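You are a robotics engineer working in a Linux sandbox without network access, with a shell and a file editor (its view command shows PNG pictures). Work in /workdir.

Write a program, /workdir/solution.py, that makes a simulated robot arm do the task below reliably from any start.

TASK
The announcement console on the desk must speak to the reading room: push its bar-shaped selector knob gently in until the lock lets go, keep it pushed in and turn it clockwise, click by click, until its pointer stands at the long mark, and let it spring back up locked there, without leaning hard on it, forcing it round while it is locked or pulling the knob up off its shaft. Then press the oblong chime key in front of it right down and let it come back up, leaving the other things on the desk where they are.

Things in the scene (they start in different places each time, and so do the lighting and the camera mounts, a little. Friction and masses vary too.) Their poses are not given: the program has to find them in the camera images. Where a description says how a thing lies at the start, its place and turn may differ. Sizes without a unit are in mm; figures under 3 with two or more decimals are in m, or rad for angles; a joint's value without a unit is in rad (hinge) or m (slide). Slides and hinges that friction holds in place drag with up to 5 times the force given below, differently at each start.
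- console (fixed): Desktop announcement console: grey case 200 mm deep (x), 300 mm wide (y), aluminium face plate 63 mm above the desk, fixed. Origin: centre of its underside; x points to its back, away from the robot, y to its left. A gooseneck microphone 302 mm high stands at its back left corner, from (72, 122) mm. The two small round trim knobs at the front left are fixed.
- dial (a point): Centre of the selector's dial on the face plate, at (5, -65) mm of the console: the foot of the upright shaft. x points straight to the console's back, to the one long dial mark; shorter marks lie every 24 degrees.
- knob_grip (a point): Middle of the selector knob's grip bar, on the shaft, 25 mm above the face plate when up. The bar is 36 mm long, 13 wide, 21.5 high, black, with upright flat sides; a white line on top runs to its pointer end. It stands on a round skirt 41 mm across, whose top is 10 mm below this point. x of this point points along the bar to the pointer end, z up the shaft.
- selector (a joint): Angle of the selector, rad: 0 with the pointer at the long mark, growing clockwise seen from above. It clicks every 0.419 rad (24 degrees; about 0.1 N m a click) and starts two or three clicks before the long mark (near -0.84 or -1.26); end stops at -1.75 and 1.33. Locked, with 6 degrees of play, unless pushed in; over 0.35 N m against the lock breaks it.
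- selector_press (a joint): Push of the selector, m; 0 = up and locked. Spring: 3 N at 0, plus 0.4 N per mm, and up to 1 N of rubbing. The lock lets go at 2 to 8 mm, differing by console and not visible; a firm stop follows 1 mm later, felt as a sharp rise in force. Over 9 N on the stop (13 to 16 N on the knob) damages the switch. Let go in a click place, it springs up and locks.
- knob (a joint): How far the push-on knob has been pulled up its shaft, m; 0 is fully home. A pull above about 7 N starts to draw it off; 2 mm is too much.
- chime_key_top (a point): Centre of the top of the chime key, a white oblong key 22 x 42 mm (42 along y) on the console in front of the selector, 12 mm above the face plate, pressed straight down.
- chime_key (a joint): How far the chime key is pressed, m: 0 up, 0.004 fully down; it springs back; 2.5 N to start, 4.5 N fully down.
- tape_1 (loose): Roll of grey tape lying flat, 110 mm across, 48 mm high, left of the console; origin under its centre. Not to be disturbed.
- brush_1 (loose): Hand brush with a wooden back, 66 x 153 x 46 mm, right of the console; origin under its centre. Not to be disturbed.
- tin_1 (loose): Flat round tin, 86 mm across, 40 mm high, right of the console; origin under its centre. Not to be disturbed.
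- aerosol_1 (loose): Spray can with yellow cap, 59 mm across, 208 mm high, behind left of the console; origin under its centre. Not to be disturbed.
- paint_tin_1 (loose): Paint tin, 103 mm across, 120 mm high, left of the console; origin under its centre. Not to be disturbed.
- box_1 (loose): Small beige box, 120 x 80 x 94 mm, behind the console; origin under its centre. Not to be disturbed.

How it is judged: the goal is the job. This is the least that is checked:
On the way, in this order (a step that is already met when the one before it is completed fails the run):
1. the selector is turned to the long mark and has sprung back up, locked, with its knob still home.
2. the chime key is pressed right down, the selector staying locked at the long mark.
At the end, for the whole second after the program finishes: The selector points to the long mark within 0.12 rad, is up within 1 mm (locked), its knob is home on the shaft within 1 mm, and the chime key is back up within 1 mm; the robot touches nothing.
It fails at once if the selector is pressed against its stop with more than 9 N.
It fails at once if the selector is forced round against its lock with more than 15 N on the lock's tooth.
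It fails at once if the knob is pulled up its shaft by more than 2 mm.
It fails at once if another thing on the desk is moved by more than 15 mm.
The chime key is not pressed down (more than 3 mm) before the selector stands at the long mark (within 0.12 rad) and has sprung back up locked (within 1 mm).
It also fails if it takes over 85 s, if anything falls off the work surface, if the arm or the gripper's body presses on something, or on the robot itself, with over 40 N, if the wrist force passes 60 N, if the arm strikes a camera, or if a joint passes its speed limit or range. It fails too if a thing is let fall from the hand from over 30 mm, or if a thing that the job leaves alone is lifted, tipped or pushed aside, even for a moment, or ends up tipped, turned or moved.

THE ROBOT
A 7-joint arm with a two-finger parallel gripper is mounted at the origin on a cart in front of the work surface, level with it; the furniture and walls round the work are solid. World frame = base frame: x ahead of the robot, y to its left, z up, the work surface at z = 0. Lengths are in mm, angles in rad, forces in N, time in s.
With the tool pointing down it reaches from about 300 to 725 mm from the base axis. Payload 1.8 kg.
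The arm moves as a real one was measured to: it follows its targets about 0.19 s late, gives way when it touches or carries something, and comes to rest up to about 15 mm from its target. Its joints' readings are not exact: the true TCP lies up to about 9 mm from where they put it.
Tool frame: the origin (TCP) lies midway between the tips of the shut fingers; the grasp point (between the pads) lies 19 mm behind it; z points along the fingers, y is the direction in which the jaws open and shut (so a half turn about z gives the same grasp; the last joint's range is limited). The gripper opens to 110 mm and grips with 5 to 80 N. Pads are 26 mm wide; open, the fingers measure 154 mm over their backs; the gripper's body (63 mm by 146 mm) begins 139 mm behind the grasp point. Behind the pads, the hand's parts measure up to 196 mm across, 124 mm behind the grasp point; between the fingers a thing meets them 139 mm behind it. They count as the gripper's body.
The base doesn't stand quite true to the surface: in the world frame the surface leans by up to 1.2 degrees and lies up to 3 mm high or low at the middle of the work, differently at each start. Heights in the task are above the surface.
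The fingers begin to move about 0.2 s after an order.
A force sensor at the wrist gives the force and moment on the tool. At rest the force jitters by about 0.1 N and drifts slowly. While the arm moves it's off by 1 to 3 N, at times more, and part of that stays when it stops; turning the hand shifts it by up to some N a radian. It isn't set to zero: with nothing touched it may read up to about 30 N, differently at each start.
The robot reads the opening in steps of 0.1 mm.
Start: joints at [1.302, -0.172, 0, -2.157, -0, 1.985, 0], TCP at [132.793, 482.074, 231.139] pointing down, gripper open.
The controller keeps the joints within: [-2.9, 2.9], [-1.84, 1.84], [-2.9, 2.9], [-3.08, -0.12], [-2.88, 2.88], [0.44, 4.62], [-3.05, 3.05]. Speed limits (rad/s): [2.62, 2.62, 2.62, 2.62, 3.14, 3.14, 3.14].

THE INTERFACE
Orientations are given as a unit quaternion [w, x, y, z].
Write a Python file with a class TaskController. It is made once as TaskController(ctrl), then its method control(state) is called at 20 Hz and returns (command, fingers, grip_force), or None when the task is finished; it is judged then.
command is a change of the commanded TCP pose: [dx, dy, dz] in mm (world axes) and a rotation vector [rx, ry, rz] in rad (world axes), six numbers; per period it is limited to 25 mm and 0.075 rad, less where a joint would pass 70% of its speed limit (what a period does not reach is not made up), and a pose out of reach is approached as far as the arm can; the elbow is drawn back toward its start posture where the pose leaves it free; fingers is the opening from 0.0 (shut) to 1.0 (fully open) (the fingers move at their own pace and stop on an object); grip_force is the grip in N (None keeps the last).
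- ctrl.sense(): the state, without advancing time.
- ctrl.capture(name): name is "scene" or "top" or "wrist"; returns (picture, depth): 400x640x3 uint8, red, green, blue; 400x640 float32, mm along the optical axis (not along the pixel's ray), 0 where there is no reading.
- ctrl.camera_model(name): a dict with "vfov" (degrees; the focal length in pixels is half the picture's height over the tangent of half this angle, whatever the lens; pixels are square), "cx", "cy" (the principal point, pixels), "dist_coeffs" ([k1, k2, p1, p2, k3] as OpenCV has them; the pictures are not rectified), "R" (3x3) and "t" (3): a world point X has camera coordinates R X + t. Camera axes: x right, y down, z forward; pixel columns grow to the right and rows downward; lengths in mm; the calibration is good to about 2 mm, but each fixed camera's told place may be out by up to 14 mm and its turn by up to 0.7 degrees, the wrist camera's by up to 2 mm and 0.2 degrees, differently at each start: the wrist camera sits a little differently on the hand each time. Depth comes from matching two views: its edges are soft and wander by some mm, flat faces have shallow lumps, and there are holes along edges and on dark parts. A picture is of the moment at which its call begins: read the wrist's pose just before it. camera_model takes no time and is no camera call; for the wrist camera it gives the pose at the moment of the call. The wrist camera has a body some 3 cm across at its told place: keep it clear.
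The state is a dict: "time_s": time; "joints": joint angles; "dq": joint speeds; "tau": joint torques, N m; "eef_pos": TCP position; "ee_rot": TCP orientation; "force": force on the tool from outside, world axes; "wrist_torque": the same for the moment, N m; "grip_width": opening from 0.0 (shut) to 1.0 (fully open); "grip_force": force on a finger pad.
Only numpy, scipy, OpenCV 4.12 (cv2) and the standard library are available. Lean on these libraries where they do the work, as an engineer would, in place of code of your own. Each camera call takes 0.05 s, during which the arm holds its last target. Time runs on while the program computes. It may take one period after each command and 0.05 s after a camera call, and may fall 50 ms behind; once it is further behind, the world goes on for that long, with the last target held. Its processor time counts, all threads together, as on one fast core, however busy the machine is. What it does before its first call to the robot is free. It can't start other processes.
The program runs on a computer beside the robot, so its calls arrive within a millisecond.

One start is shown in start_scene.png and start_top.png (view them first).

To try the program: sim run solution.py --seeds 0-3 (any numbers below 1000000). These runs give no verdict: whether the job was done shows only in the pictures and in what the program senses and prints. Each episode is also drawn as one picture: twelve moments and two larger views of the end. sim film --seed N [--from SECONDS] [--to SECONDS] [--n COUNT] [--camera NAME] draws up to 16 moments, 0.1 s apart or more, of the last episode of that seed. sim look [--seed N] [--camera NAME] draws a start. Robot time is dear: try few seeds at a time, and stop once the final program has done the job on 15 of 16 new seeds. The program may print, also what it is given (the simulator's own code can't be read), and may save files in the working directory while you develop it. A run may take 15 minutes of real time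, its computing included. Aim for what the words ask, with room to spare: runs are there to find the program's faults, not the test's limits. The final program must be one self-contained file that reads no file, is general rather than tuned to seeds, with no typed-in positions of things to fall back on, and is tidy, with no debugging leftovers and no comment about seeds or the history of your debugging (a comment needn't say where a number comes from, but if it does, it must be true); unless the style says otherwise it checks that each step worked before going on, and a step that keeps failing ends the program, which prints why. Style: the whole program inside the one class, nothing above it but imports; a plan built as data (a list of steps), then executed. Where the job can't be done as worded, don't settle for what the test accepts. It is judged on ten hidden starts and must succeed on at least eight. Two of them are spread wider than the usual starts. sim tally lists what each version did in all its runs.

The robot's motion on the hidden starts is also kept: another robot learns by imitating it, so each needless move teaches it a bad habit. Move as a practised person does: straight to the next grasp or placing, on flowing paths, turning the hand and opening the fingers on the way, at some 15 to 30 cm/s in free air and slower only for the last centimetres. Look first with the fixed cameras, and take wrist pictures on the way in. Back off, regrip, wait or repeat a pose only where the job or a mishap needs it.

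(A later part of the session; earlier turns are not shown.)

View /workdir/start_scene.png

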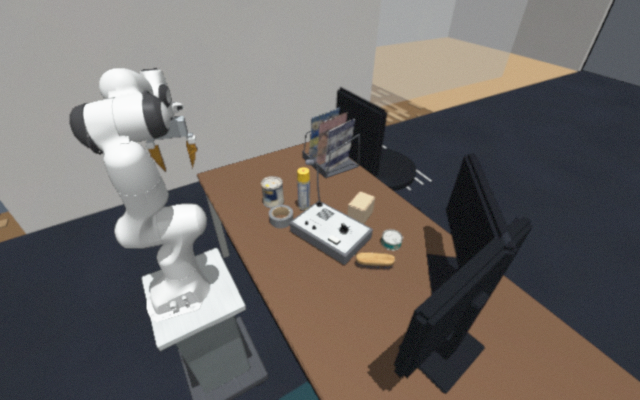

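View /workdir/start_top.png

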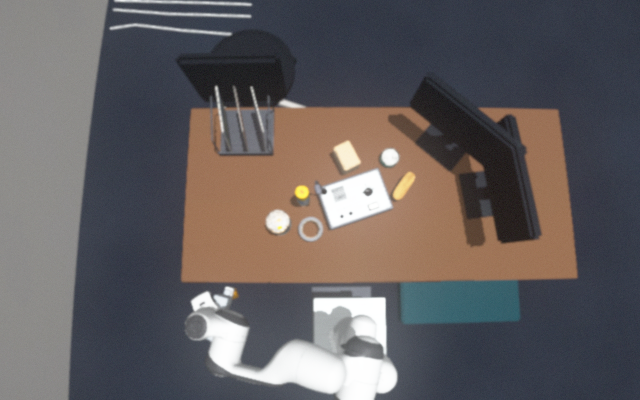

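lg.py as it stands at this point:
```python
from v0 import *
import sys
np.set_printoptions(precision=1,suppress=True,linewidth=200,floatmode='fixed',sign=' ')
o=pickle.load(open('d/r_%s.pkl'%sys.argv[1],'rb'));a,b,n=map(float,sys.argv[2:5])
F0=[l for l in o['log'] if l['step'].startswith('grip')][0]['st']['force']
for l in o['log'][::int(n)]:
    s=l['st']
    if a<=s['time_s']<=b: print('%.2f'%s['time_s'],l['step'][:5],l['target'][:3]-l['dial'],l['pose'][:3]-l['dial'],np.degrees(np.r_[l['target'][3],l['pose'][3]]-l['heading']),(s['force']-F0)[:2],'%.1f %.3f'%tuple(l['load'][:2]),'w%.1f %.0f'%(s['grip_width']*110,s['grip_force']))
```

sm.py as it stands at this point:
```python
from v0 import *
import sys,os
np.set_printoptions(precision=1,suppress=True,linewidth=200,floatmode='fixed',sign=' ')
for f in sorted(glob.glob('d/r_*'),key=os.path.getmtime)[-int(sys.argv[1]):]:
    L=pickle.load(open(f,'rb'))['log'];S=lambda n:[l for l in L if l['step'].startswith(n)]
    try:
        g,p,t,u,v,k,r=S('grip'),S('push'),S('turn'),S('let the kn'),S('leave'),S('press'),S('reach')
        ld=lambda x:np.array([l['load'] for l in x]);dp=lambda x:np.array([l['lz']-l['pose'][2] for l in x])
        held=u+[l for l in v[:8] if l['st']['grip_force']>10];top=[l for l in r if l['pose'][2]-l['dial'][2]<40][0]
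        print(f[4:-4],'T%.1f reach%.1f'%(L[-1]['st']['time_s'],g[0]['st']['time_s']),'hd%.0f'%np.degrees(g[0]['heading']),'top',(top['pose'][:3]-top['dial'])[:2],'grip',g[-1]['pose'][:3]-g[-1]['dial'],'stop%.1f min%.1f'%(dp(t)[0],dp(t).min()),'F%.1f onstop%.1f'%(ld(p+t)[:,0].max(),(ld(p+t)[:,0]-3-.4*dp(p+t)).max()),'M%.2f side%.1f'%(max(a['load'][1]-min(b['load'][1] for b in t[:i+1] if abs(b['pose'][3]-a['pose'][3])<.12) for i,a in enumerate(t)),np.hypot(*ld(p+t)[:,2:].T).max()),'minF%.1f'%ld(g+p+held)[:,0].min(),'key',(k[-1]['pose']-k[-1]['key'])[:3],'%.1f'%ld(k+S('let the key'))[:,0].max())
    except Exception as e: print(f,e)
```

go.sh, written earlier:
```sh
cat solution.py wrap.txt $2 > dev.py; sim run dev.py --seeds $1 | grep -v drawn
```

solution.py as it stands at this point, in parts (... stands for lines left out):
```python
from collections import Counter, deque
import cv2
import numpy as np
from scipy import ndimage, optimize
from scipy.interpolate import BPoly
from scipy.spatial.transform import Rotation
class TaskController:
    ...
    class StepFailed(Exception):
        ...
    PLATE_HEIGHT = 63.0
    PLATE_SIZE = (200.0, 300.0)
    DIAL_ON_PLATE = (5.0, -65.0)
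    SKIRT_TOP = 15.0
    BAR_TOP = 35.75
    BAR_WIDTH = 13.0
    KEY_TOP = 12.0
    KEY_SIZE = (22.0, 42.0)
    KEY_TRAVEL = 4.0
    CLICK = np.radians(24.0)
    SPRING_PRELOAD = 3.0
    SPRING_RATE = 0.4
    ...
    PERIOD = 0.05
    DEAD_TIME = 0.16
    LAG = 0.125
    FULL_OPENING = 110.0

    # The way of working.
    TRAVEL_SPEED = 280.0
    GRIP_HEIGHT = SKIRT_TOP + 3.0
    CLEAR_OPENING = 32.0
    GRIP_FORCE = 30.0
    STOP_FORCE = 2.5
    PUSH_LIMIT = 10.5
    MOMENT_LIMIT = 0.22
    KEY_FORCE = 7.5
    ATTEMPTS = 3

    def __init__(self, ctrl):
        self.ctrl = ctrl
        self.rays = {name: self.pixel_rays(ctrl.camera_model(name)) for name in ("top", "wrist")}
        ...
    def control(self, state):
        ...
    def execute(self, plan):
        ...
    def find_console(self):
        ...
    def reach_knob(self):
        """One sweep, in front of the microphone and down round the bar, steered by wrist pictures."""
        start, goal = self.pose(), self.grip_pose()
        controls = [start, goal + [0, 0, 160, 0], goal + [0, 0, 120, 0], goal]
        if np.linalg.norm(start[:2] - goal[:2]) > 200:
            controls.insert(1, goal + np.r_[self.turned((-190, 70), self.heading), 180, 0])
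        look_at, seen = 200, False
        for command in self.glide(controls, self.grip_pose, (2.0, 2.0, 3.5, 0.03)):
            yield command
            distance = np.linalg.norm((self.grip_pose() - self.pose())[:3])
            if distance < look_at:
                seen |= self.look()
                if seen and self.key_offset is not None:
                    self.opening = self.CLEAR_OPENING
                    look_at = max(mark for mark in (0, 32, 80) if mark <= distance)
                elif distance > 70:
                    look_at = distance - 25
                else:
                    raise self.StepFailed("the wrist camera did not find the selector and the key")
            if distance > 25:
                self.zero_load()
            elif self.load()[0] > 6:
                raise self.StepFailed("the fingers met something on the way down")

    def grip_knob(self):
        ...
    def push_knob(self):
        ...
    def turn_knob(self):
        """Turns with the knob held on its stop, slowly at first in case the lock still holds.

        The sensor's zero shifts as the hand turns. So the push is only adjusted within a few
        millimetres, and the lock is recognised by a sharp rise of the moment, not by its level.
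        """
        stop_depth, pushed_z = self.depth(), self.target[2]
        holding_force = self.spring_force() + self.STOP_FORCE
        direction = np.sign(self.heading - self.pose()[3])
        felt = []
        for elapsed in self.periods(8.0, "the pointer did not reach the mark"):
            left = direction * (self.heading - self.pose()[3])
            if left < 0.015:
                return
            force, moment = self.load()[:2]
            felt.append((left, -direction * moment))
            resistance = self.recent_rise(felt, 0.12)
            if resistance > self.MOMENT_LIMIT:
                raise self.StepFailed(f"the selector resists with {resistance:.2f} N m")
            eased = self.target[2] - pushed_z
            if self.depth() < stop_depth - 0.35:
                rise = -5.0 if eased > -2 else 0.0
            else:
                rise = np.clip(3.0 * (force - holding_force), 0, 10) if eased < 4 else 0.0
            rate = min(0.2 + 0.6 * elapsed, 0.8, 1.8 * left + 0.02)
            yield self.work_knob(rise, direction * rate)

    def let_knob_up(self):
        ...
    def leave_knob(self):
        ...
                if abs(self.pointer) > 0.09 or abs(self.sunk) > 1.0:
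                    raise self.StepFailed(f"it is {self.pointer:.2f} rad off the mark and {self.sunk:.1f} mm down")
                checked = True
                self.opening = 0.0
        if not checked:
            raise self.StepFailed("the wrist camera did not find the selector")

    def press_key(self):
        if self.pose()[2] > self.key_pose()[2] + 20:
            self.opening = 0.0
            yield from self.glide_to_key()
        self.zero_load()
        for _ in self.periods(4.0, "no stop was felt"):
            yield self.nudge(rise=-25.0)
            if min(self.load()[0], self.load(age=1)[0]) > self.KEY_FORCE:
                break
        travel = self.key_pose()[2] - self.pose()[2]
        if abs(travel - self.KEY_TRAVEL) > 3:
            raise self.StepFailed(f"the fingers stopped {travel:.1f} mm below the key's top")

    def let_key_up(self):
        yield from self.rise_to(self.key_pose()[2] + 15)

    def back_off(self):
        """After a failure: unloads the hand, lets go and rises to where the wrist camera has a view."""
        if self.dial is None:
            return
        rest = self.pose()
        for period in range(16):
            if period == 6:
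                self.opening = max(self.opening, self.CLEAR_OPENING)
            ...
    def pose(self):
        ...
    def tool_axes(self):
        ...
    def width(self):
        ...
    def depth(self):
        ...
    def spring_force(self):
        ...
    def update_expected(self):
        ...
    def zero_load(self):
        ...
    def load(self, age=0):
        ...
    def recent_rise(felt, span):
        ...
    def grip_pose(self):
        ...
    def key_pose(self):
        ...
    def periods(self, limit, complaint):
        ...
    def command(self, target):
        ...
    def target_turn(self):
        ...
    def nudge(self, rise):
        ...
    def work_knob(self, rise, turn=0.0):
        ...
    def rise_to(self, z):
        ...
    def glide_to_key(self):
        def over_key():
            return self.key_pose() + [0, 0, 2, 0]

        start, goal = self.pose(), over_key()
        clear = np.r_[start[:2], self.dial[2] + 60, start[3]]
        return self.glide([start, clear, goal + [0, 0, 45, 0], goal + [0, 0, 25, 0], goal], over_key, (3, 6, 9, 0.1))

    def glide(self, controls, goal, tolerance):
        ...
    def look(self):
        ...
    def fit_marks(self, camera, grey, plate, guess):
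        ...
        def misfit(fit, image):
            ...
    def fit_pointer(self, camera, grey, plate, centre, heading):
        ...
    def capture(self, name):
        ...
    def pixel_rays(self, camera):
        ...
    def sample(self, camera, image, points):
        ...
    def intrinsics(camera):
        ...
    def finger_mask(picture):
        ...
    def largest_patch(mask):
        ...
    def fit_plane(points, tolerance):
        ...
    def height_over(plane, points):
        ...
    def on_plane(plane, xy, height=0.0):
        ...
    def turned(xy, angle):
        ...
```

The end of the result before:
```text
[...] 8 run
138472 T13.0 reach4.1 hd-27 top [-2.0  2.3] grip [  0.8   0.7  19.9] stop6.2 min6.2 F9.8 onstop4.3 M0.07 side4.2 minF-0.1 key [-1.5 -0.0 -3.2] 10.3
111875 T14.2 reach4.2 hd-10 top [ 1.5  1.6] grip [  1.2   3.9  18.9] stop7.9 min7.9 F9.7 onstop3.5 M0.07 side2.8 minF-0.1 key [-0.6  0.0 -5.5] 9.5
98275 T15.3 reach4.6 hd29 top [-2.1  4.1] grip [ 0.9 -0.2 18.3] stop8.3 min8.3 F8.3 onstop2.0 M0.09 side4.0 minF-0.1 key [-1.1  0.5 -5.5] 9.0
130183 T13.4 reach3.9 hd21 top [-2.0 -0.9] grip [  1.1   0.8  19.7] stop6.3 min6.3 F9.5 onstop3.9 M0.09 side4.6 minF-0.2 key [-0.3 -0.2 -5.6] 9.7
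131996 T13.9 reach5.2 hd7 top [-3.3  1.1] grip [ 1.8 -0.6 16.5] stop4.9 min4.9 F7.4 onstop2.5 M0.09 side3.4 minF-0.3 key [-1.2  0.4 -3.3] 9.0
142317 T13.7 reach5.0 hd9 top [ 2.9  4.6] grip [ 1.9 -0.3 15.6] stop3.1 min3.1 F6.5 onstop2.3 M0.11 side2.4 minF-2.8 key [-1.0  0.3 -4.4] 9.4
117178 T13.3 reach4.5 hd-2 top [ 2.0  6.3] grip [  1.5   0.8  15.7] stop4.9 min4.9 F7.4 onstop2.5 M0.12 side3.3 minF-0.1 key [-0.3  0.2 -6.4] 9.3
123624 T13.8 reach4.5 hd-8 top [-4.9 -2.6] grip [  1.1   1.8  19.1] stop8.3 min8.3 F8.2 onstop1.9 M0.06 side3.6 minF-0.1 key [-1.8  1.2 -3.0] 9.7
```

```bash
cd /workdir; python3 lg.py 142317 3.0 6.6 2; echo; python3 lg.py 142317 9.2 10.5 2; echo; python3 lg.py 131996 3.3 5.6 2; echo;  python3 lg.py 117178 3.2 5 2;echo;  python3 lg.py 117178 9.6 14 2; echo; python3 lg.py 123624 12 13.4 2
```

```text
3.05 reach [  2.7  10.6  74.8] [-29.9  30.4 125.3] [ 69.1  61.5] [ 0.2 -1.1] 0.4 -0.011 w109.9 0
3.15 reach [  3.5   8.1  63.2] [-15.4  20.8 106.4] [ 70.0  64.7] [ 0.9 -0.1] -0.6 0.006 w100.9 0
3.30 reach [  4.9   5.9  52.1] [-4.2  6.4 75.6] [ 70.9  67.7] [ 1.4 -0.7] -1.1 -0.006 w45.4 0
3.40 reach [  5.2   6.0  46.7] [-3.5  2.7 60.9] [ 71.4  68.8] [ 0.2 -1.1] -0.7 -0.002 w33.6 0
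3.50 reach [  5.6   5.7  41.9] [-2.2  3.0 52.3] [ 71.7  69.7] [-0.1 -0.3] 0.4 -0.001 w32.2 0
3.65 reach [  5.6   2.8  33.8] [  0.7   4.0  45.4] [ 72.3  70.9] [ 0.2  0.6] 0.4 0.003 w32.0 0
3.75 reach [  5.2   1.8  28.8] [  1.6   4.9  43.0] [ 72.4  71.2] [-0.3 -0.1] 0.3 -0.004 w32.0 0
3.85 reach [  4.6   1.0  23.9] [  2.9   4.6  40.0] [ 72.5  71.4] [ 0.1 -0.2] 0.7 -0.010 w32.0 0
3.95 reach [  3.8   0.3  19.8] [  3.7   3.7  35.2] [ 72.6  71.6] [ 0.2 -0.1] 0.4 -0.003 w32.0 0
4.05 reach [ 3.1 -0.1 18.8] [  3.6   2.8  29.5] [ 72.8  71.6] [ 0.1  0.1] 0.1 -0.014 w32.0 0
4.15 reach [ 2.6 -0.4 18.4] [  3.0   2.4  24.2] [ 72.8  71.7] [ 0.2  0.1] 0.1 0.004 w32.0 0
4.25 reach [ 2.2 -0.9 18.3] [  2.2   2.5  20.8] [ 72.9  71.7] [ 0.1 -0.3] 0.1 -0.006 w32.0 0
4.35 reach [ 1.9 -1.4 18.3] [  1.9   2.4  19.4] [ 73.0  71.9] [ 0.2  0.1] 0.5 -0.001 w32.0 0
4.45 reach [ 1.5 -1.7 18.2] [  2.1   2.0  18.7] [ 73.0  72.0] [ 0.1  0.1] 0.5 -0.008 w32.0 0
4.55 reach [ 1.1 -2.0 18.2] [  2.2   1.5  18.0] [ 73.0  72.2] [ 0.2  0.2] 0.8 0.001 w32.0 0
4.65 reach [ 0.7 -2.1 18.4] [  2.1   0.9  17.3] [ 73.0  72.3] [ 0.2 -0.1] 0.6 -0.010 w32.0 0
4.75 reach [ 0.3 -2.1 18.7] [  2.1   0.3  16.7] [ 73.0  72.4] [ 0.3 -0.1] 0.5 0.003 w32.0 0
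4.85 reach [-0.0 -2.0 19.0] [ 2.0 -0.0 16.1] [ 72.9  72.6] [ 0.1  0.0] 0.3 -0.014 w32.0 0
4.95 grip  [-0.2 -2.0 19.3] [ 2.0 -0.2 15.6] [ 72.8  72.7] [ 0.0  0.0] 0.1 -0.000 w32.0 0
5.05 grip  [-0.2 -2.0 19.3] [ 1.9 -0.3 15.4] [ 72.8  72.8] [ 0.0  0.0] -0.0 -0.004 w32.0 0
5.15 grip  [-0.2 -2.0 19.3] [ 1.9 -0.3 15.5] [ 72.8  73.0] [-0.1 -0.0] 0.1 -0.001 w32.0 0
5.25 push  [-2.9 -1.6 18.6] [-0.7  0.1 15.2] [ 72.8  73.1] [-1.9  0.1] -2.3 -0.052 w11.0 30
5.35 push  [-2.7 -1.6 17.2] [-0.5  0.1 15.8] [ 72.8  73.2] [-0.7  0.0] -2.8 -0.043 w11.0 30
5.45 push  [-2.7 -1.6 15.8] [-0.5  0.1 15.7] [ 72.8  73.2] [-0.8  0.1] 1.3 -0.029 w11.0 30
5.55 push  [-2.7 -1.6 14.4] [-0.5  0.1 15.7] [ 72.8  73.2] [-0.5 -0.1] 1.4 -0.030 w11.0 30
5.65 push  [-2.7 -1.6 13.0] [-0.5  0.1 15.6] [ 72.8  73.2] [-1.1 -0.2] 2.1 -0.024 w11.0 30
5.75 push  [-2.7 -1.6 11.6] [-0.5  0.1 15.5] [ 72.8  73.2] [-1.0 -0.2] 2.6 -0.018 w11.0 30
5.85 push  [-2.6 -1.6 10.2] [-0.5  0.1 14.9] [ 72.8  73.2] [-1.1  0.1] 2.3 -0.029 w11.0 30
5.95 push  [-2.7 -1.5  9.3] [-0.5  0.2 14.1] [ 72.8  73.2] [-1.0 -0.1] 3.0 -0.022 w11.0 30
6.05 push  [-2.7 -1.5  8.6] [-0.5  0.2 13.4] [ 72.8  73.2] [-1.0  0.2] 2.9 -0.024 w11.0 30
6.15 push  [-2.6 -1.5  8.0] [-0.5  0.2 12.9] [ 72.8  73.2] [-1.2 -0.0] 3.5 -0.024 w11.0 30
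6.25 push  [-2.6 -1.5  7.3] [-0.5  0.2 12.5] [ 72.8  73.2] [-1.2  0.0] 3.3 -0.025 w11.0 30
6.35 push  [-2.6 -1.5  6.7] [-0.4  0.2 12.2] [ 72.8  73.2] [-1.5 -0.2] 5.0 -0.036 w11.0 30
6.45 push  [-2.6 -1.5  6.0] [-0.4  0.2 12.2] [ 72.8  73.2] [-1.5 -0.1] 4.4 -0.020 w10.9 30
6.55 push  [-2.6 -1.5  5.4] [-0.4  0.2 12.2] [ 72.8  73.2] [-1.6 -0.2] 5.0 -0.029 w10.9 30

9.25 turn  [-6.3 -1.2  3.7] [-0.9  0.5 12.1] [-1.3  1.4] [-2.0  0.7] 5.7 0.163 w10.9 30
9.35 let t [-6.4 -1.2  6.5] [-0.9  0.5 12.1] [-1.5  0.4] [-1.9  1.3] 5.5 0.160 w10.9 30
9.45 let t [-6.4 -1.2  8.9] [-0.9  0.5 12.2] [-1.5 -0.1] [-1.7  0.5] 4.3 0.220 w10.9 30
9.55 let t [-6.4 -1.1 10.6] [-0.9  0.6 12.2] [-1.4 -0.5] [-1.1  0.1] 3.1 0.229 w10.9 30
9.65 let t [-6.4 -1.1 12.0] [-0.9  0.6 12.3] [-1.2 -0.6] [-1.5 -0.4] 2.6 0.219 w10.9 30
9.75 let t [-6.4 -1.1 13.3] [-0.8  0.6 12.6] [-1.1 -0.6] [-1.9 -0.6] 2.6 0.207 w10.9 30
9.85 let t [-6.5 -1.1 14.6] [-0.8  0.6 13.0] [-0.9 -0.7] [-2.0 -0.9] 2.5 0.199 w10.9 30
9.95 leave [-6.6 -1.0 15.2] [-0.8  0.7 13.5] [-0.8 -0.7] [-2.1 -0.7] 2.0 0.205 w10.9 30
10.05 leave [-6.6 -1.0 15.2] [-0.8  0.7 14.2] [-0.8 -0.6] [-2.5 -0.6] 1.9 0.191 w10.9 30
10.15 leave [-6.6 -1.0 15.2] [-0.8  0.6 14.7] [-0.8 -0.6] [-2.3 -1.0] 1.5 0.189 w10.9 30
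10.25 leave [-7.4 -1.3 22.8] [-0.6  1.5 15.1] [-0.8 -0.5] [-1.1  0.0] 1.4 0.155 w27.7 1
10.35 leave [-12.4  -2.4  34.3] [-0.4  2.5 15.4] [-0.8 -0.4] [-1.4 -0.7] 0.1 0.158 w31.5 0
10.45 leave [-25.3  -4.6  45.5] [  0.3   1.6  17.4] [-0.7 -0.4] [-1.1 -0.6] -1.1 0.162 w31.9 0

3.35 reach [  3.8   5.5  42.8] [-10.0   5.7  58.5] [ 49.3  53.4] [ 0.4 -0.8] -0.3 -0.016 w45.4 0
3.45 reach [  4.7   5.5  38.3] [-7.1  3.0 49.4] [ 48.8  51.9] [ 0.6 -0.8] 0.4 -0.016 w33.6 0
3.60 reach [  5.9   4.2  31.4] [-3.8  0.9 41.5] [ 48.1  50.4] [ 0.4 -0.2] 0.5 -0.024 w32.1 0
3.70 reach [  6.3   3.9  27.1] [-2.9  1.5 38.5] [ 47.8  49.9] [-0.0 -0.4] 1.6 -0.022 w32.0 0
3.80 reach [  6.5   3.4  23.0] [-1.8  2.1 35.5] [ 47.6  49.4] [ 0.2 -0.6] 1.6 -0.021 w32.0 0
3.90 reach [  6.5   2.9  20.3] [-0.7  2.5 31.6] [ 47.5  49.1] [ 0.2 -0.2] 1.0 -0.029 w32.0 0
4.00 reach [  6.4   2.4  19.4] [  0.3   2.5  27.3] [ 47.4  48.8] [ 0.5  0.1] 0.5 -0.038 w32.0 0
4.10 reach [  6.2   2.0  18.9] [  0.7   2.4  23.4] [ 47.3  48.5] [ 0.4  0.2] 0.2 -0.042 w32.0 0
4.20 reach [  5.9   1.5  18.6] [  1.0   2.6  20.9] [ 47.3  48.3] [ 0.2 -0.2] 0.5 -0.039 w32.0 0
4.30 reach [  5.7   1.0  18.4] [  1.2   3.0  19.7] [ 47.3  48.1] [ 0.1  0.0] 1.1 -0.047 w32.0 0
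4.40 reach [  5.4   0.3  18.3] [  1.5   3.4  18.9] [ 47.4  48.0] [ 0.3 -0.3] 0.6 -0.047 w32.0 0
4.50 reach [ 5.0 -0.4 18.3] [  1.7   3.7  18.1] [ 47.4  47.9] [-0.1 -0.3] 0.5 -0.045 w32.0 0
4.60 reach [ 4.7 -1.1 18.5] [  1.8   3.5  17.4] [ 47.4  47.9] [ 0.3 -0.6] 0.5 -0.046 w32.0 0
4.70 reach [ 4.3 -1.6 18.8] [  1.8   2.8  16.6] [ 47.5  47.9] [-0.1 -0.6] 0.2 -0.054 w32.0 0
4.80 reach [ 4.0 -1.9 19.1] [  1.9   2.4  16.2] [ 47.5  47.9] [-0.6  0.2] 1.8 -0.039 w32.0 1
4.90 reach [ 3.6 -2.3 19.5] [  2.2   2.3  16.2] [ 47.5  48.0] [-0.7  0.2] 1.8 -0.040 w32.0 1
5.00 reach [ 3.1 -2.7 19.7] [  2.2   2.2  16.3] [ 47.5  48.0] [-0.3  0.5] 1.4 -0.048 w32.0 1
5.10 reach [ 2.8 -3.1 20.0] [  2.1   1.9  16.4] [ 47.6  48.0] [-0.0  0.3] 0.8 -0.044 w32.0 0
5.20 reach [ 2.4 -3.3 20.2] [  2.1   1.2  16.4] [ 47.6  48.0] [-0.1  0.3] 0.7 -0.050 w32.0 0
5.30 grip  [ 2.4 -3.3 20.2] [  1.9   0.4  16.4] [ 47.6  48.0] [ 0.3 -0.2] 0.1 0.010 w32.0 0
5.40 grip  [ 2.4 -3.3 20.2] [ 1.8 -0.2 16.5] [ 47.6  48.0] [ 0.4 -0.1] -0.0 0.006 w32.0 0
5.50 grip  [ 2.4 -3.3 20.2] [ 1.8 -0.6 16.5] [ 47.6  48.0] [ 0.6 -0.3] 0.1 -0.005 w22.9 0
5.60 push  [ 1.7 -3.1 18.8] [ 1.5 -0.5 16.5] [ 47.6  48.0] [-1.7  0.3] 1.3 -0.026 w11.0 30

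3.25 reach [  2.6   8.1  49.4] [-9.9 13.4 72.4] [ 50.4  55.7] [ 1.3 -1.0] -0.7 0.001 w84.2 0
3.35 reach [  3.4   7.8  44.2] [-7.1  6.3 58.3] [ 49.7  53.9] [ 0.4 -0.8] 0.1 0.015 w45.4 0
3.45 reach [  3.9   7.8  39.6] [-4.2  3.5 50.1] [ 49.1  52.4] [ 0.2 -1.0] 0.5 0.009 w33.6 0
3.60 reach [  3.9   5.3  32.1] [-0.6  3.6 43.9] [ 48.8  51.2] [ 0.3 -0.2] 0.0 0.007 w32.1 0
3.70 reach [  3.7   4.1  27.2] [  0.6   5.6  41.4] [ 48.5  50.6] [ 0.4 -0.2] 0.5 0.013 w32.0 0
3.80 reach [  3.2   2.8  22.6] [  2.0   6.3  38.3] [ 48.3  50.0] [-0.0  0.0] 0.3 0.021 w32.0 0
3.90 reach [  2.6   1.8  19.4] [  2.6   5.5  33.5] [ 48.2  49.6] [ 0.0  0.3] -0.1 0.024 w32.0 0
4.00 reach [  2.1   1.1  18.5] [  2.4   4.0  28.0] [ 48.1  49.2] [ 0.3  0.2] 0.5 0.033 w32.0 0
4.10 reach [  1.8   0.8  18.1] [  1.8   2.8  23.2] [ 48.0  48.9] [ 0.0  0.1] 0.0 0.028 w32.0 0
4.20 reach [  1.6   0.4  18.0] [  1.3   2.5  20.4] [ 48.0  48.7] [ 0.0  0.0] -0.4 0.016 w32.0 0
4.30 reach [ 1.4 -0.1 17.9] [  1.3   2.6  19.3] [ 48.0  48.6] [ 0.3  0.0] 0.1 0.023 w32.0 0
4.40 reach [ 1.1 -0.5 17.9] [  1.5   2.4  18.5] [ 48.0  48.5] [ 0.5 -0.1] -0.1 0.017 w32.0 0
4.50 reach [ 0.8 -0.9 18.0] [  1.6   2.1  17.7] [ 48.0  48.5] [-0.0  0.0] -0.0 0.027 w32.0 0
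4.60 grip  [ 0.8 -0.9 18.0] [  1.6   1.6  17.0] [ 48.0  48.5] [-0.1 -0.1] -0.1 0.002 w32.0 0
4.70 grip  [ 0.8 -0.9 18.0] [  1.6   1.1  16.3] [ 48.0  48.5] [ 0.1 -0.1] 0.1 0.000 w32.0 0
4.80 grip  [ 0.8 -0.9 18.0] [  1.5   0.8  15.7] [ 48.0  48.5] [ 0.1  0.0] -0.0 -0.004 w22.9 0
4.90 push  [ 0.2 -0.5 16.6] [  1.1   1.2  15.2] [ 48.0  48.5] [-0.8  0.1] 1.1 -0.003 w10.9 30
5.00 push  [ 0.2 -0.5 15.2] [  1.2   1.2  15.5] [ 48.0  48.5] [-1.0 -0.3] 0.1 0.003 w10.9 30

9.60 leave [-2.2 -1.9 17.1] [ 2.2 -0.2 15.0] [-0.5 -0.1] [-1.8  0.3] 2.0 0.491 w10.9 30
9.70 leave [-3.0 -1.9 24.6] [ 2.2 -0.0 15.1] [-0.5 -0.1] [ 0.1  0.1] -0.2 0.451 w27.7 0
9.80 leave [-8.3 -1.6 36.1] [ 2.2 -0.1 15.1] [-0.5 -0.0] [ 0.2 -0.1] -0.4 0.455 w31.5 0
9.90 leave [-21.8  -0.8  47.0] [ 3.1 -0.4 17.3] [-0.5 -0.0] [ 0.3 -0.2] -0.9 0.454 w31.9 0
10.00 leave [-37.8   0.2  51.6] [ 4.1 -0.8 24.2] [-0.5  0.0] [ 1.5  0.1] -0.2 0.456 w32.0 0
10.10 leave [-52.5   1.1  51.5] [-0.4 -0.8 34.1] [-0.5 -0.0] [ 1.8  0.1] -0.4 0.453 w32.0 0
10.20 leave [-64.6   1.9  47.8] [-10.7  -0.4  43.2] [-0.5 -0.0] [ 1.2 -0.3] 0.6 0.445 w32.0 0
10.30 leave [-74.0   2.9  41.3] [-27.9   1.1  47.5] [-0.9 -0.6] [ 1.4 -0.3] 0.3 0.450 w32.0 0
10.45 leave [-76.5   2.6  31.3] [-54.0   3.1  46.2] [-0.7 -0.6] [-0.7  0.2] 0.2 0.453 w32.0 0
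10.55 leave [-75.4   2.2  25.9] [-64.5   4.2  42.0] [-0.6 -0.6] [ 0.1  0.1] 1.2 0.454 w32.0 0
10.65 leave [-73.9   1.8  21.5] [-70.2   4.5  34.8] [-0.5 -0.6] [-0.2  0.2] -0.0 0.442 w8.9 0
10.75 leave [-72.2   1.5  18.2] [-73.5   4.7  28.3] [-0.4 -0.5] [ 0.2 -0.5] -0.3 0.449 w1.0 0
10.85 leave [-70.6   1.1  15.2] [-74.7   4.9  24.2] [-0.3 -0.5] [ 0.2 -0.2] -0.2 0.448 w0.4 0
10.95 leave [-69.3   0.7  14.0] [-74.0   4.7  21.6] [-0.2 -0.5] [ 0.3  0.4] 0.5 0.453 w0.4 0
11.05 leave [-68.4   0.4  13.3] [-72.9   4.5  19.2] [-0.1 -0.5] [ 0.7  0.1] 0.1 0.461 w0.4 0
11.15 leave [-67.5   0.2  12.8] [-72.4   4.3  16.9] [ 0.0 -0.5] [ 0.3  0.1] -0.4 0.457 w0.4 0
11.25 leave [-66.6  -0.0  12.5] [-72.2   4.1  15.3] [ 0.1 -0.5] [ 0.3 -0.1] 0.1 0.452 w0.4 0
11.35 leave [-65.8  -0.2  12.2] [-72.0   3.9  14.3] [ 0.2 -0.5] [ 0.4  0.1] 0.2 0.455 w0.4 0
11.45 leave [-65.0  -0.4  12.1] [-71.8   3.9  13.9] [ 0.3 -0.5] [ 0.4 -0.0] 0.2 0.447 w0.4 0
11.55 leave [-64.2  -0.5  11.9] [-71.6   3.8  13.7] [ 0.4 -0.5] [ 0.5  0.2] 0.3 0.447 w0.4 0
11.65 leave [-63.5  -0.7  11.7] [-71.1   3.7  13.7] [ 0.5 -0.5] [ 0.4  0.1] 0.3 0.459 w0.4 0
11.75 leave [-63.0  -0.8  11.5] [-70.3   3.6  13.7] [ 0.6 -0.5] [ 0.2  0.3] 0.4 0.460 w0.4 0
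11.85 press [-63.0  -0.8   9.0] [-69.6   3.4  13.6] [ 0.6 -0.4] [ 0.4  0.2] -0.0 -0.009 w0.4 0
11.95 press [-63.0  -0.8   6.5] [-68.9   3.3  13.2] [ 0.6 -0.4] [ 0.3  0.3] -0.0 0.001 w0.4 0
12.05 press [-63.0  -0.8   4.0] [-68.5   3.2  12.0] [ 0.6 -0.4] [ 0.2 -0.0] -0.0 -0.008 w0.4 0
12.15 press [-63.0  -0.8   1.5] [-68.1   3.1   9.9] [ 0.6 -0.4] [ 0.5 -0.0] 0.3 -0.002 w0.4 0
12.25 press [-63.0  -0.8  -1.0] [-67.9   3.0   7.8] [ 0.6 -0.4] [-0.6  0.0] 2.3 0.005 w0.4 1
12.35 press [-63.0  -0.8  -3.5] [-67.8   3.0   6.9] [ 0.6 -0.3] [-0.6  0.4] 2.9 0.002 w0.4 2
12.45 press [-63.0  -0.8  -6.0] [-67.8   3.0   6.3] [ 0.6 -0.3] [-1.0  0.3] 3.4 0.011 w0.4 2
12.55 press [-63.0  -0.8  -8.5] [-67.7   3.0   5.3] [ 0.6 -0.3] [-1.4  0.6] 4.0 0.002 w0.4 2
12.65 press [-63.0  -0.8 -11.0] [-67.6   3.0   4.1] [ 0.6 -0.3] [-2.7  0.7] 9.3 0.014 w0.4 5
12.75 let t [-63.0  -0.8  -3.0] [-67.6   3.0   4.1] [ 0.6 -0.3] [-3.2  0.8] 9.3 0.013 w0.4 4
12.85 let t [-63.0  -0.8  13.0] [-67.6   3.0   4.1] [ 0.6 -0.3] [-3.5  0.8] 9.2 0.025 w0.4 5
12.95 let t [-63.0  -0.8  27.2] [-67.0   3.0   4.8] [ 0.6 -0.3] [-2.5  0.6] 3.4 0.018 w0.4 2
13.05 let t [-63.0  -0.8  35.2] [-64.1   2.7   8.4] [ 0.6 -0.3] [-0.9  0.3] 1.4 0.012 w0.4 1
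13.15 let t [-63.0  -0.8  39.7] [-59.5   2.4  16.1] [ 0.6 -0.2] [ 0.7  0.2] -0.7 -0.005 w0.4 0
13.25 let t [-63.0  -0.8  42.3] [-56.4   2.3  25.0] [ 0.6 -0.2] [ 1.1 -0.4] 0.1 -0.002 w0.4 0

12.00 leave [-70.2   9.2  13.8] [-72.0  14.9  20.2] [ 0.0 -0.2] [-0.1  0.8] 0.3 -0.035 w0.4 0
12.10 leave [-69.6   8.9  13.1] [-71.7  14.2  17.8] [ 0.1 -0.2] [-0.5  0.8] 0.2 -0.040 w0.4 0
12.20 leave [-69.0   8.6  12.8] [-71.6  13.8  16.1] [ 0.1 -0.2] [-0.2  0.5] 0.1 -0.043 w0.4 0
12.30 leave [-68.4   8.3  12.6] [-71.5  13.6  15.0] [ 0.2 -0.2] [-0.4  0.5] -0.1 -0.038 w0.4 0
12.40 leave [-67.8   8.0  12.4] [-71.3  13.6  14.5] [ 0.2 -0.2] [-0.1  0.4] 0.0 -0.039 w0.4 0
12.50 press [-67.8   8.0   9.9] [-71.1  13.6  14.2] [ 0.2 -0.2] [-0.2  0.5] -0.1 0.000 w0.4 0
12.60 press [-67.8   8.0   7.4] [-70.9  13.5  14.0] [ 0.2 -0.2] [-0.3  0.4] 0.1 -0.001 w0.4 0
12.70 press [-67.8   8.0   4.9] [-70.4  13.3  13.1] [ 0.2 -0.2] [-0.3  0.4] 0.2 0.002 w0.4 0
12.80 press [-67.8   8.0   2.4] [-70.3  13.3  12.0] [ 0.2 -0.2] [-1.1  0.8] 2.4 -0.000 w0.4 1
12.90 press [-67.8   8.0  -0.1] [-70.3  13.2  11.2] [ 0.2 -0.2] [-1.5  1.3] 3.1 0.006 w0.4 2
13.00 press [-67.8   8.0  -2.6] [-70.2  13.2  10.1] [ 0.2 -0.2] [-1.9  1.3] 3.6 0.005 w0.4 2
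13.10 press [-67.8   8.0  -5.1] [-70.1  13.2   8.7] [ 0.2 -0.2] [-1.9  1.6] 4.6 0.014 w0.4 2
13.20 let t [-67.8   8.0  -3.4] [-70.0  13.2   8.1] [ 0.2 -0.2] [-3.5  2.4] 9.6 0.024 w0.4 5
13.30 let t [-67.8   8.0   8.6] [-70.0  13.1   8.1] [ 0.2 -0.2] [-3.6  2.4] 9.7 0.022 w0.4 5
13.40 let t [-67.8   8.0  24.7] [-69.8  13.1   8.3] [ 0.2 -0.2] [-3.8  2.5] 7.2 0.035 w0.4 4
```

```bash
cd /workdir; cat ed.py - > e2.py <<'E'
rep("SKIRT_TOP + 3.0","SKIRT_TOP + 4.5")
rep("(2.0, 2.0, 3.5, 0.03)","(3.2, 3.2, 3.0, 0.03)")
rep("(3, 6, 9, 0.1)","(6, 7, 9, 0.1)")
rep('''        direction = np.sign(self.heading - self.pose()[3])
        felt = []
        for elapsed in''','''        angle = self.heading - self.pose()[3]
        direction = np.sign(angle)
        felt = []
        for _ in''')
rep("min(0.2 + 0.6 * elapsed, 0.8, 1.8 * left + 0.02)","min(np.interp(abs(angle) - left, [0.09, 0.2], [0.17, 0.8]), 1.8 * left + 0.02)")
rep("MOMENT_LIMIT = 0.22","MOMENT_LIMIT = 0.2")
between("    def press_key","    def let_key_up",'''    def press_key(self):
        """Presses with shut fingers until the key has given way and stands on its stop."""
        if self.pose()[2] > self.key_pose()[2] + 20:
            self.opening = 0.0
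            yield from self.glide_to_key()
        self.zero_load()
        touch_z = self.pose()[2]
        for _ in self.periods(4.0, "no stop was felt"):
            yield self.nudge(rise=-25.0)
            if self.load()[0] < 1.2:
                touch_z = self.pose()[2]
            if min(self.load()[0], self.load(age=1)[0]) > self.KEY_FORCE:
                break
        felt_travel = touch_z - self.pose()[2]
        seen_travel = self.key_pose()[2] - self.pose()[2]
        if min(abs(felt_travel - self.KEY_TRAVEL), abs(seen_travel - self.KEY_TRAVEL)) > 1.8:
            raise self.StepFailed(f"it gave way by {felt_travel:.1f} mm")

''')
open('solution.py','w').write(s)
E
python3 e2.py
cat > fault.txt <<'E'
    once=True
    def push_knob(s):
        if s.once:
            s.once=False
            for i in range(6): yield s.work_knob(-5)
        else: yield from super().push_knob()
E
sh go.sh 10 fault.txt | cut -c1-150; python3 lg.py 131996 4.4 7 1;  sh go.sh 12 | cut -c1-150; python3 sm.py 1
```

```text
seed 10: ran (19.7 s)
  peaks (forces smoothed over 0.04 s; joint_speed as a share of its limit): {'wrist_N': 10.62, 'joint_speed': 0.32}
  printed:
    tag 131996
    look 2.60 False [593.23 -53.11  57.44] [ 5.97 60.  ] sunk 0.00 None rel [-105.25   63.87  170.66]
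    look 2.75 False [593.23 -53.11  57.44] [ 5.97 60.  ] sunk 0.00 None rel [-74.49  42.26 160.43]
    look 2.90 True [600.75 -69.01  66.47] [ 7.13 47.64] sunk 0.16 [-67.23   1.27] rel [-56.05  43.93 136.5 ]
    look 3.15 True [599.7  -67.7   65.84] [ 7.16 48.18] sunk 0.24 [-67.23   1.27] rel [-20.91  22.2   92.55]
    look 3.50 True [599.35 -66.23  65.53] [ 7.12 48.47] sunk 0.21 [-67.23   1.27] rel [-5.56  0.9  47.85]
    Could not turn to the long mark: the selector resists with 0.22 N m.
    look 8.15 True [600.02 -69.65  65.82] [ 6.85 41.64] sunk 0.07 [-67.23   1.27] rel [ 10.7    9.64 157.52]
    look 8.80 True [600.08 -67.81  65.85] [ 7.07 41.17] sunk 0.28 [-67.23   1.27] rel [-5.16 -2.12 94.46]
    look 9.25 True [600.14 -66.37  65.79] [ 7.45 41.13] sunk 0.26 [-67.23   1.27] rel [-2.5  -1.77 49.71]
    look 16.30 True [600.8  -64.77  65.82] [ 7.18 -0.58] sunk 0.29 [-67.23   1.27] rel [-30.68  -6.33  49.42]
    Done: the selector is locked at the long mark and the chime key was pressed.
1 run
4.40 grip  [  6.1   1.6  20.2] [  1.4   3.4  20.4] [ 47.7  48.4] [ 0.2 -0.3] -0.0 -0.006 w32.0 0
4.45 grip  [  6.1   1.6  20.2] [  1.5   3.7  20.0] [ 47.7  48.3] [ 0.0 -0.5] -0.2 0.003 w32.0 0
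4.50 grip  [  6.1   1.6  20.2] [  1.6   4.1  19.6] [ 47.7  48.3] [-0.2 -0.3] -0.1 -0.004 w22.9 0
4.55 push  [  8.2   0.5  19.9] [  3.8   3.0  19.6] [ 47.7  48.3] [-0.1 -0.9] 1.5 -0.020 w10.8 30
4.60 push  [  8.0   0.6  19.7] [  3.7   3.1  19.2] [ 47.7  48.2] [-2.2 -0.8] 2.2 -0.010 w10.9 30
4.65 push  [  7.9   0.6  19.4] [  3.7   3.1  19.0] [ 47.7  48.2] [-1.7 -0.7] 2.1 -0.017 w10.9 30
4.70 push  [  7.8   0.5  19.2] [  3.8   3.0  18.9] [ 47.7  48.2] [-3.5 -0.2] 2.6 -0.016 w10.9 30
4.75 push  [  7.6   0.5  18.9] [  3.8   3.0  18.6] [ 47.7  48.2] [-2.4 -0.1] 2.3 -0.012 w10.9 30
4.80 push  [  7.4   0.5  18.7] [  3.8   3.0  18.4] [ 47.7  48.2] [-3.0 -0.0] 2.8 -0.009 w10.9 30
4.85 turn  [  7.3   0.5  18.7] [  3.8   3.0  18.2] [ 47.2  48.2] [-2.5  0.1] 2.8 -0.017 w10.9 30
4.90 turn  [  7.1   0.5  18.7] [  3.8   3.0  18.0] [ 46.7  48.2] [-2.7  0.0] 2.8 -0.008 w10.9 30
4.95 turn  [  6.9   0.6  18.7] [  3.8   3.0  17.8] [ 46.2  48.1] [-2.4  0.2] 2.9 -0.023 w10.9 30
5.00 turn  [  6.8   0.5  18.7] [  3.8   3.0  17.6] [ 45.7  48.0] [-2.5  0.2] 2.9 -0.004 w10.9 30
5.05 turn  [  6.7   0.5  18.7] [  3.8   3.0  17.5] [ 45.3  47.7] [-2.2 -0.0] 2.8 0.026 w10.9 30
5.10 turn  [  6.6   0.5  18.7] [  3.8   3.0  17.5] [ 44.8  47.4] [-2.3  0.1] 2.6 0.039 w10.9 30
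5.15 turn  [  6.5   0.5  18.7] [  3.8   3.0  17.5] [ 44.3  47.1] [-2.2 -0.2] 2.4 0.043 w10.9 30
5.20 turn  [  6.4   0.5  18.7] [  3.9   3.0  17.5] [ 43.8  46.7] [-2.1  0.2] 2.5 0.035 w10.9 30
5.25 turn  [  6.3   0.5  18.7] [  3.9   3.0  17.5] [ 43.3  46.2] [-1.9 -0.0] 2.5 0.029 w10.9 30
5.30 turn  [  6.4   0.5  18.7] [  3.9   3.0  17.5] [ 42.8  45.8] [-1.5 -0.3] 2.6 0.036 w10.9 30
5.35 turn  [  6.4   0.5  18.7] [  3.9   3.0  17.6] [ 42.3  45.3] [-1.5 -0.1] 2.2 0.023 w10.9 30
5.40 turn  [  6.4   0.5  18.7] [  3.9   3.0  17.6] [ 41.9  44.8] [-1.2 -0.0] 2.4 0.024 w10.9 30
5.45 turn  [  6.4   0.5  18.7] [  4.0   2.9  17.7] [ 41.4  44.4] [-1.3 -0.0] 2.2 0.019 w10.9 30
5.50 turn  [  6.5   0.4  18.7] [  4.0   2.9  17.7] [ 40.9  43.9] [-1.3  0.1] 2.4 0.004 w10.9 30
5.55 turn  [  6.4   0.4  18.7] [  4.0   2.9  17.7] [ 40.4  43.4] [-1.7 -0.0] 2.3 -0.017 w10.9 30
5.60 turn  [  6.5   0.4  18.7] [  4.0   2.9  17.8] [ 39.9  42.9] [-1.5  0.1] 2.7 -0.015 w10.9 30
5.65 turn  [  6.5   0.4  18.7] [  4.1   2.9  17.8] [ 39.2  42.4] [-1.6 -0.0] 2.6 -0.033 w10.9 30
5.70 turn  [  6.5   0.4  18.7] [  4.1   2.9  17.8] [ 38.4  41.9] [-1.5  0.0] 2.4 -0.025 w10.9 30
5.75 turn  [  6.5   0.3  18.7] [  4.1   2.8  17.8] [ 37.5  41.4] [-1.4 -0.1] 2.5 -0.046 w10.9 30
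5.80 turn  [  6.5   0.3  18.7] [  4.1   2.8  17.8] [ 36.4  40.9] [-1.6 -0.1] 2.4 -0.038 w10.9 30
5.85 turn  [  6.5   0.3  18.7] [  4.1   2.8  17.9] [ 35.1  40.2] [-1.2 -0.1] 2.1 0.001 w10.9 30
5.90 turn  [  6.6   0.3  18.7] [  4.2   2.8  17.8] [ 33.6  39.5] [-1.3  0.4] 2.3 0.062 w10.9 30
5.95 turn  [  6.6   0.3  18.7] [  4.2   2.8  17.8] [ 31.9  38.8] [-1.1  0.1] 2.3 0.123 w10.9 30
6.00 turn  [  5.0   2.0  18.1] [  4.2   2.8  17.8] [ 35.9  37.9] [-1.2  0.3] 2.3 0.177 w11.0 30
6.05 turn  [  4.2   2.8  17.8] [  4.2   2.7  17.8] [ 37.9  36.8] [-1.2  0.2] 2.4 0.256 w11.1 30
6.10 turn  [  4.2   2.8  17.8] [  4.2   2.8  17.8] [ 37.9  35.9] [-1.6 -0.4] 2.3 0.258 w11.2 30
6.15 turn  [  4.2   2.8  17.8] [  4.1   2.8  17.8] [ 37.9  36.0] [-0.6 -1.2] 2.3 0.231 w11.1 30
6.20 turn  [  4.2   2.8  17.8] [  4.1   2.9  17.8] [ 37.9  36.5] [-0.6 -1.4] 2.1 0.203 w11.1 30
6.25 turn  [  4.2   2.8  17.8] [  4.1   2.9  17.8] [ 37.9  36.9] [-0.3 -0.9] 2.1 0.166 w11.1 30
6.30 turn  [  4.2   2.8  17.8] [  4.1   2.9  17.8] [ 37.9  37.2] [-0.6 -0.9] 2.0 0.162 w11.0 30
6.35 turn  [  4.2   2.8  17.8] [  4.2   2.9  17.8] [ 37.9  37.3] [-0.4 -0.8] 2.1 0.157 w11.0 30
6.40 turn  [  4.2   2.8  17.8] [  4.2   2.9  17.8] [ 37.9  37.4] [-0.4 -0.7] 2.1 0.141 w11.0 30
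6.45 turn  [  4.2   2.8  17.8] [  4.2   2.9  17.8] [ 37.9  37.4] [-0.2 -0.7] 2.2 0.149 w11.0 30
6.50 turn  [  4.2   2.8  17.8] [  4.2   2.9  17.8] [ 37.9  37.5] [-0.4 -0.9] 2.3 0.144 w11.0 30
6.55 turn  [  4.2   2.8  17.8] [  4.2   3.1  17.7] [ 37.9  37.5] [-0.1 -0.2] -0.1 -0.126 w20.1 0
6.60 turn  [  4.2   2.8  17.8] [  4.2   3.6  17.6] [ 37.9  37.5] [ 0.0 -0.0] 0.5 -0.126 w27.8 0
6.65 turn  [  4.2   2.8  17.8] [  4.2   4.3  17.5] [ 37.9  37.5] [-0.1 -0.1] -0.5 -0.124 w30.5 0
6.70 turn  [  4.2   2.8  17.8] [  4.2   4.9  17.4] [ 37.9  37.6] [ 0.4 -0.1] 0.3 -0.119 w31.5 0
6.75 turn  [  4.2   2.8  17.8] [  4.2   5.3  17.3] [ 37.9  37.6] [ 0.3  0.3] -0.1 -0.119 w31.8 0
6.80 turn  [  4.2   2.8  20.8] [  4.2   5.7  17.2] [ 37.9  37.6] [ 0.2 -0.1] -0.2 -0.119 w31.9 0
6.85 turn  [  4.2   2.8  25.8] [  4.2   5.8  17.1] [ 37.9  37.7] [ 0.0 -0.0] 0.1 -0.127 w32.0 0
6.90 turn  [  4.2   2.8  32.8] [  4.1   5.9  17.0] [ 37.9  37.7] [-0.0 -0.0] -0.2 -0.126 w32.0 0
6.95 turn  [  4.2   2.8  41.8] [  4.1   5.8  17.0] [ 37.9  37.7] [-0.0  0.1] -0.3 -0.129 w32.0 0
7.00 turn  [  4.2   2.8  48.9] [  4.3   5.6  17.4] [ 37.9  37.8] [ 0.0  0.1] -0.8 -0.120 w32.0 0
seed 12: ran (13.95 s)
  peaks (forces smoothed over 0.04 s; joint_speed as a share of its limit): {'wrist_N': 10.01, 'joint_speed': 0.31}
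  printed:
    tag 117178
    look 2.60 False [611.09 -48.35  62.21] [-1.62 60.  ] sunk 0.00 None rel [-105.62   71.15  170.25]
    look 2.75 False [611.09 -48.35  62.21] [-1.62 60.  ] sunk 0.00 None rel [-75.21  48.44 160.59]
    look 2.90 True [614.86 -64.85  73.04] [-2.04 47.88] sunk 0.28 [-66.96   0.54] rel [-53.42  48.82 135.54]
    look 3.15 True [614.11 -63.79  72.26] [-1.82 47.98] sunk 0.30 [-66.96   0.54] rel [-17.48  23.78  93.06]
    look 3.50 True [613.86 -61.99  71.79] [-2.32 48.42] sunk 0.28 [-66.96   0.54] rel [-2.47  1.63 49.36]
    look 10.30 True [615.52 -62.58  72.23] [-1.81 -0.52] sunk 0.28 [-66.96   0.54] rel [-29.42   1.15  47.67]
    Done: the selector is locked at the long mark and the chime key was pressed.
1 run
117178 T12.7 reach4.2 hd-2 top [ 2.1  6.3] grip [  1.5   2.6  19.6] stop5.0 min4.9 F7.2 onstop2.2 M0.12 side2.7 minF-0.1 key [-2.9  1.0 -6.5] 9.6
```

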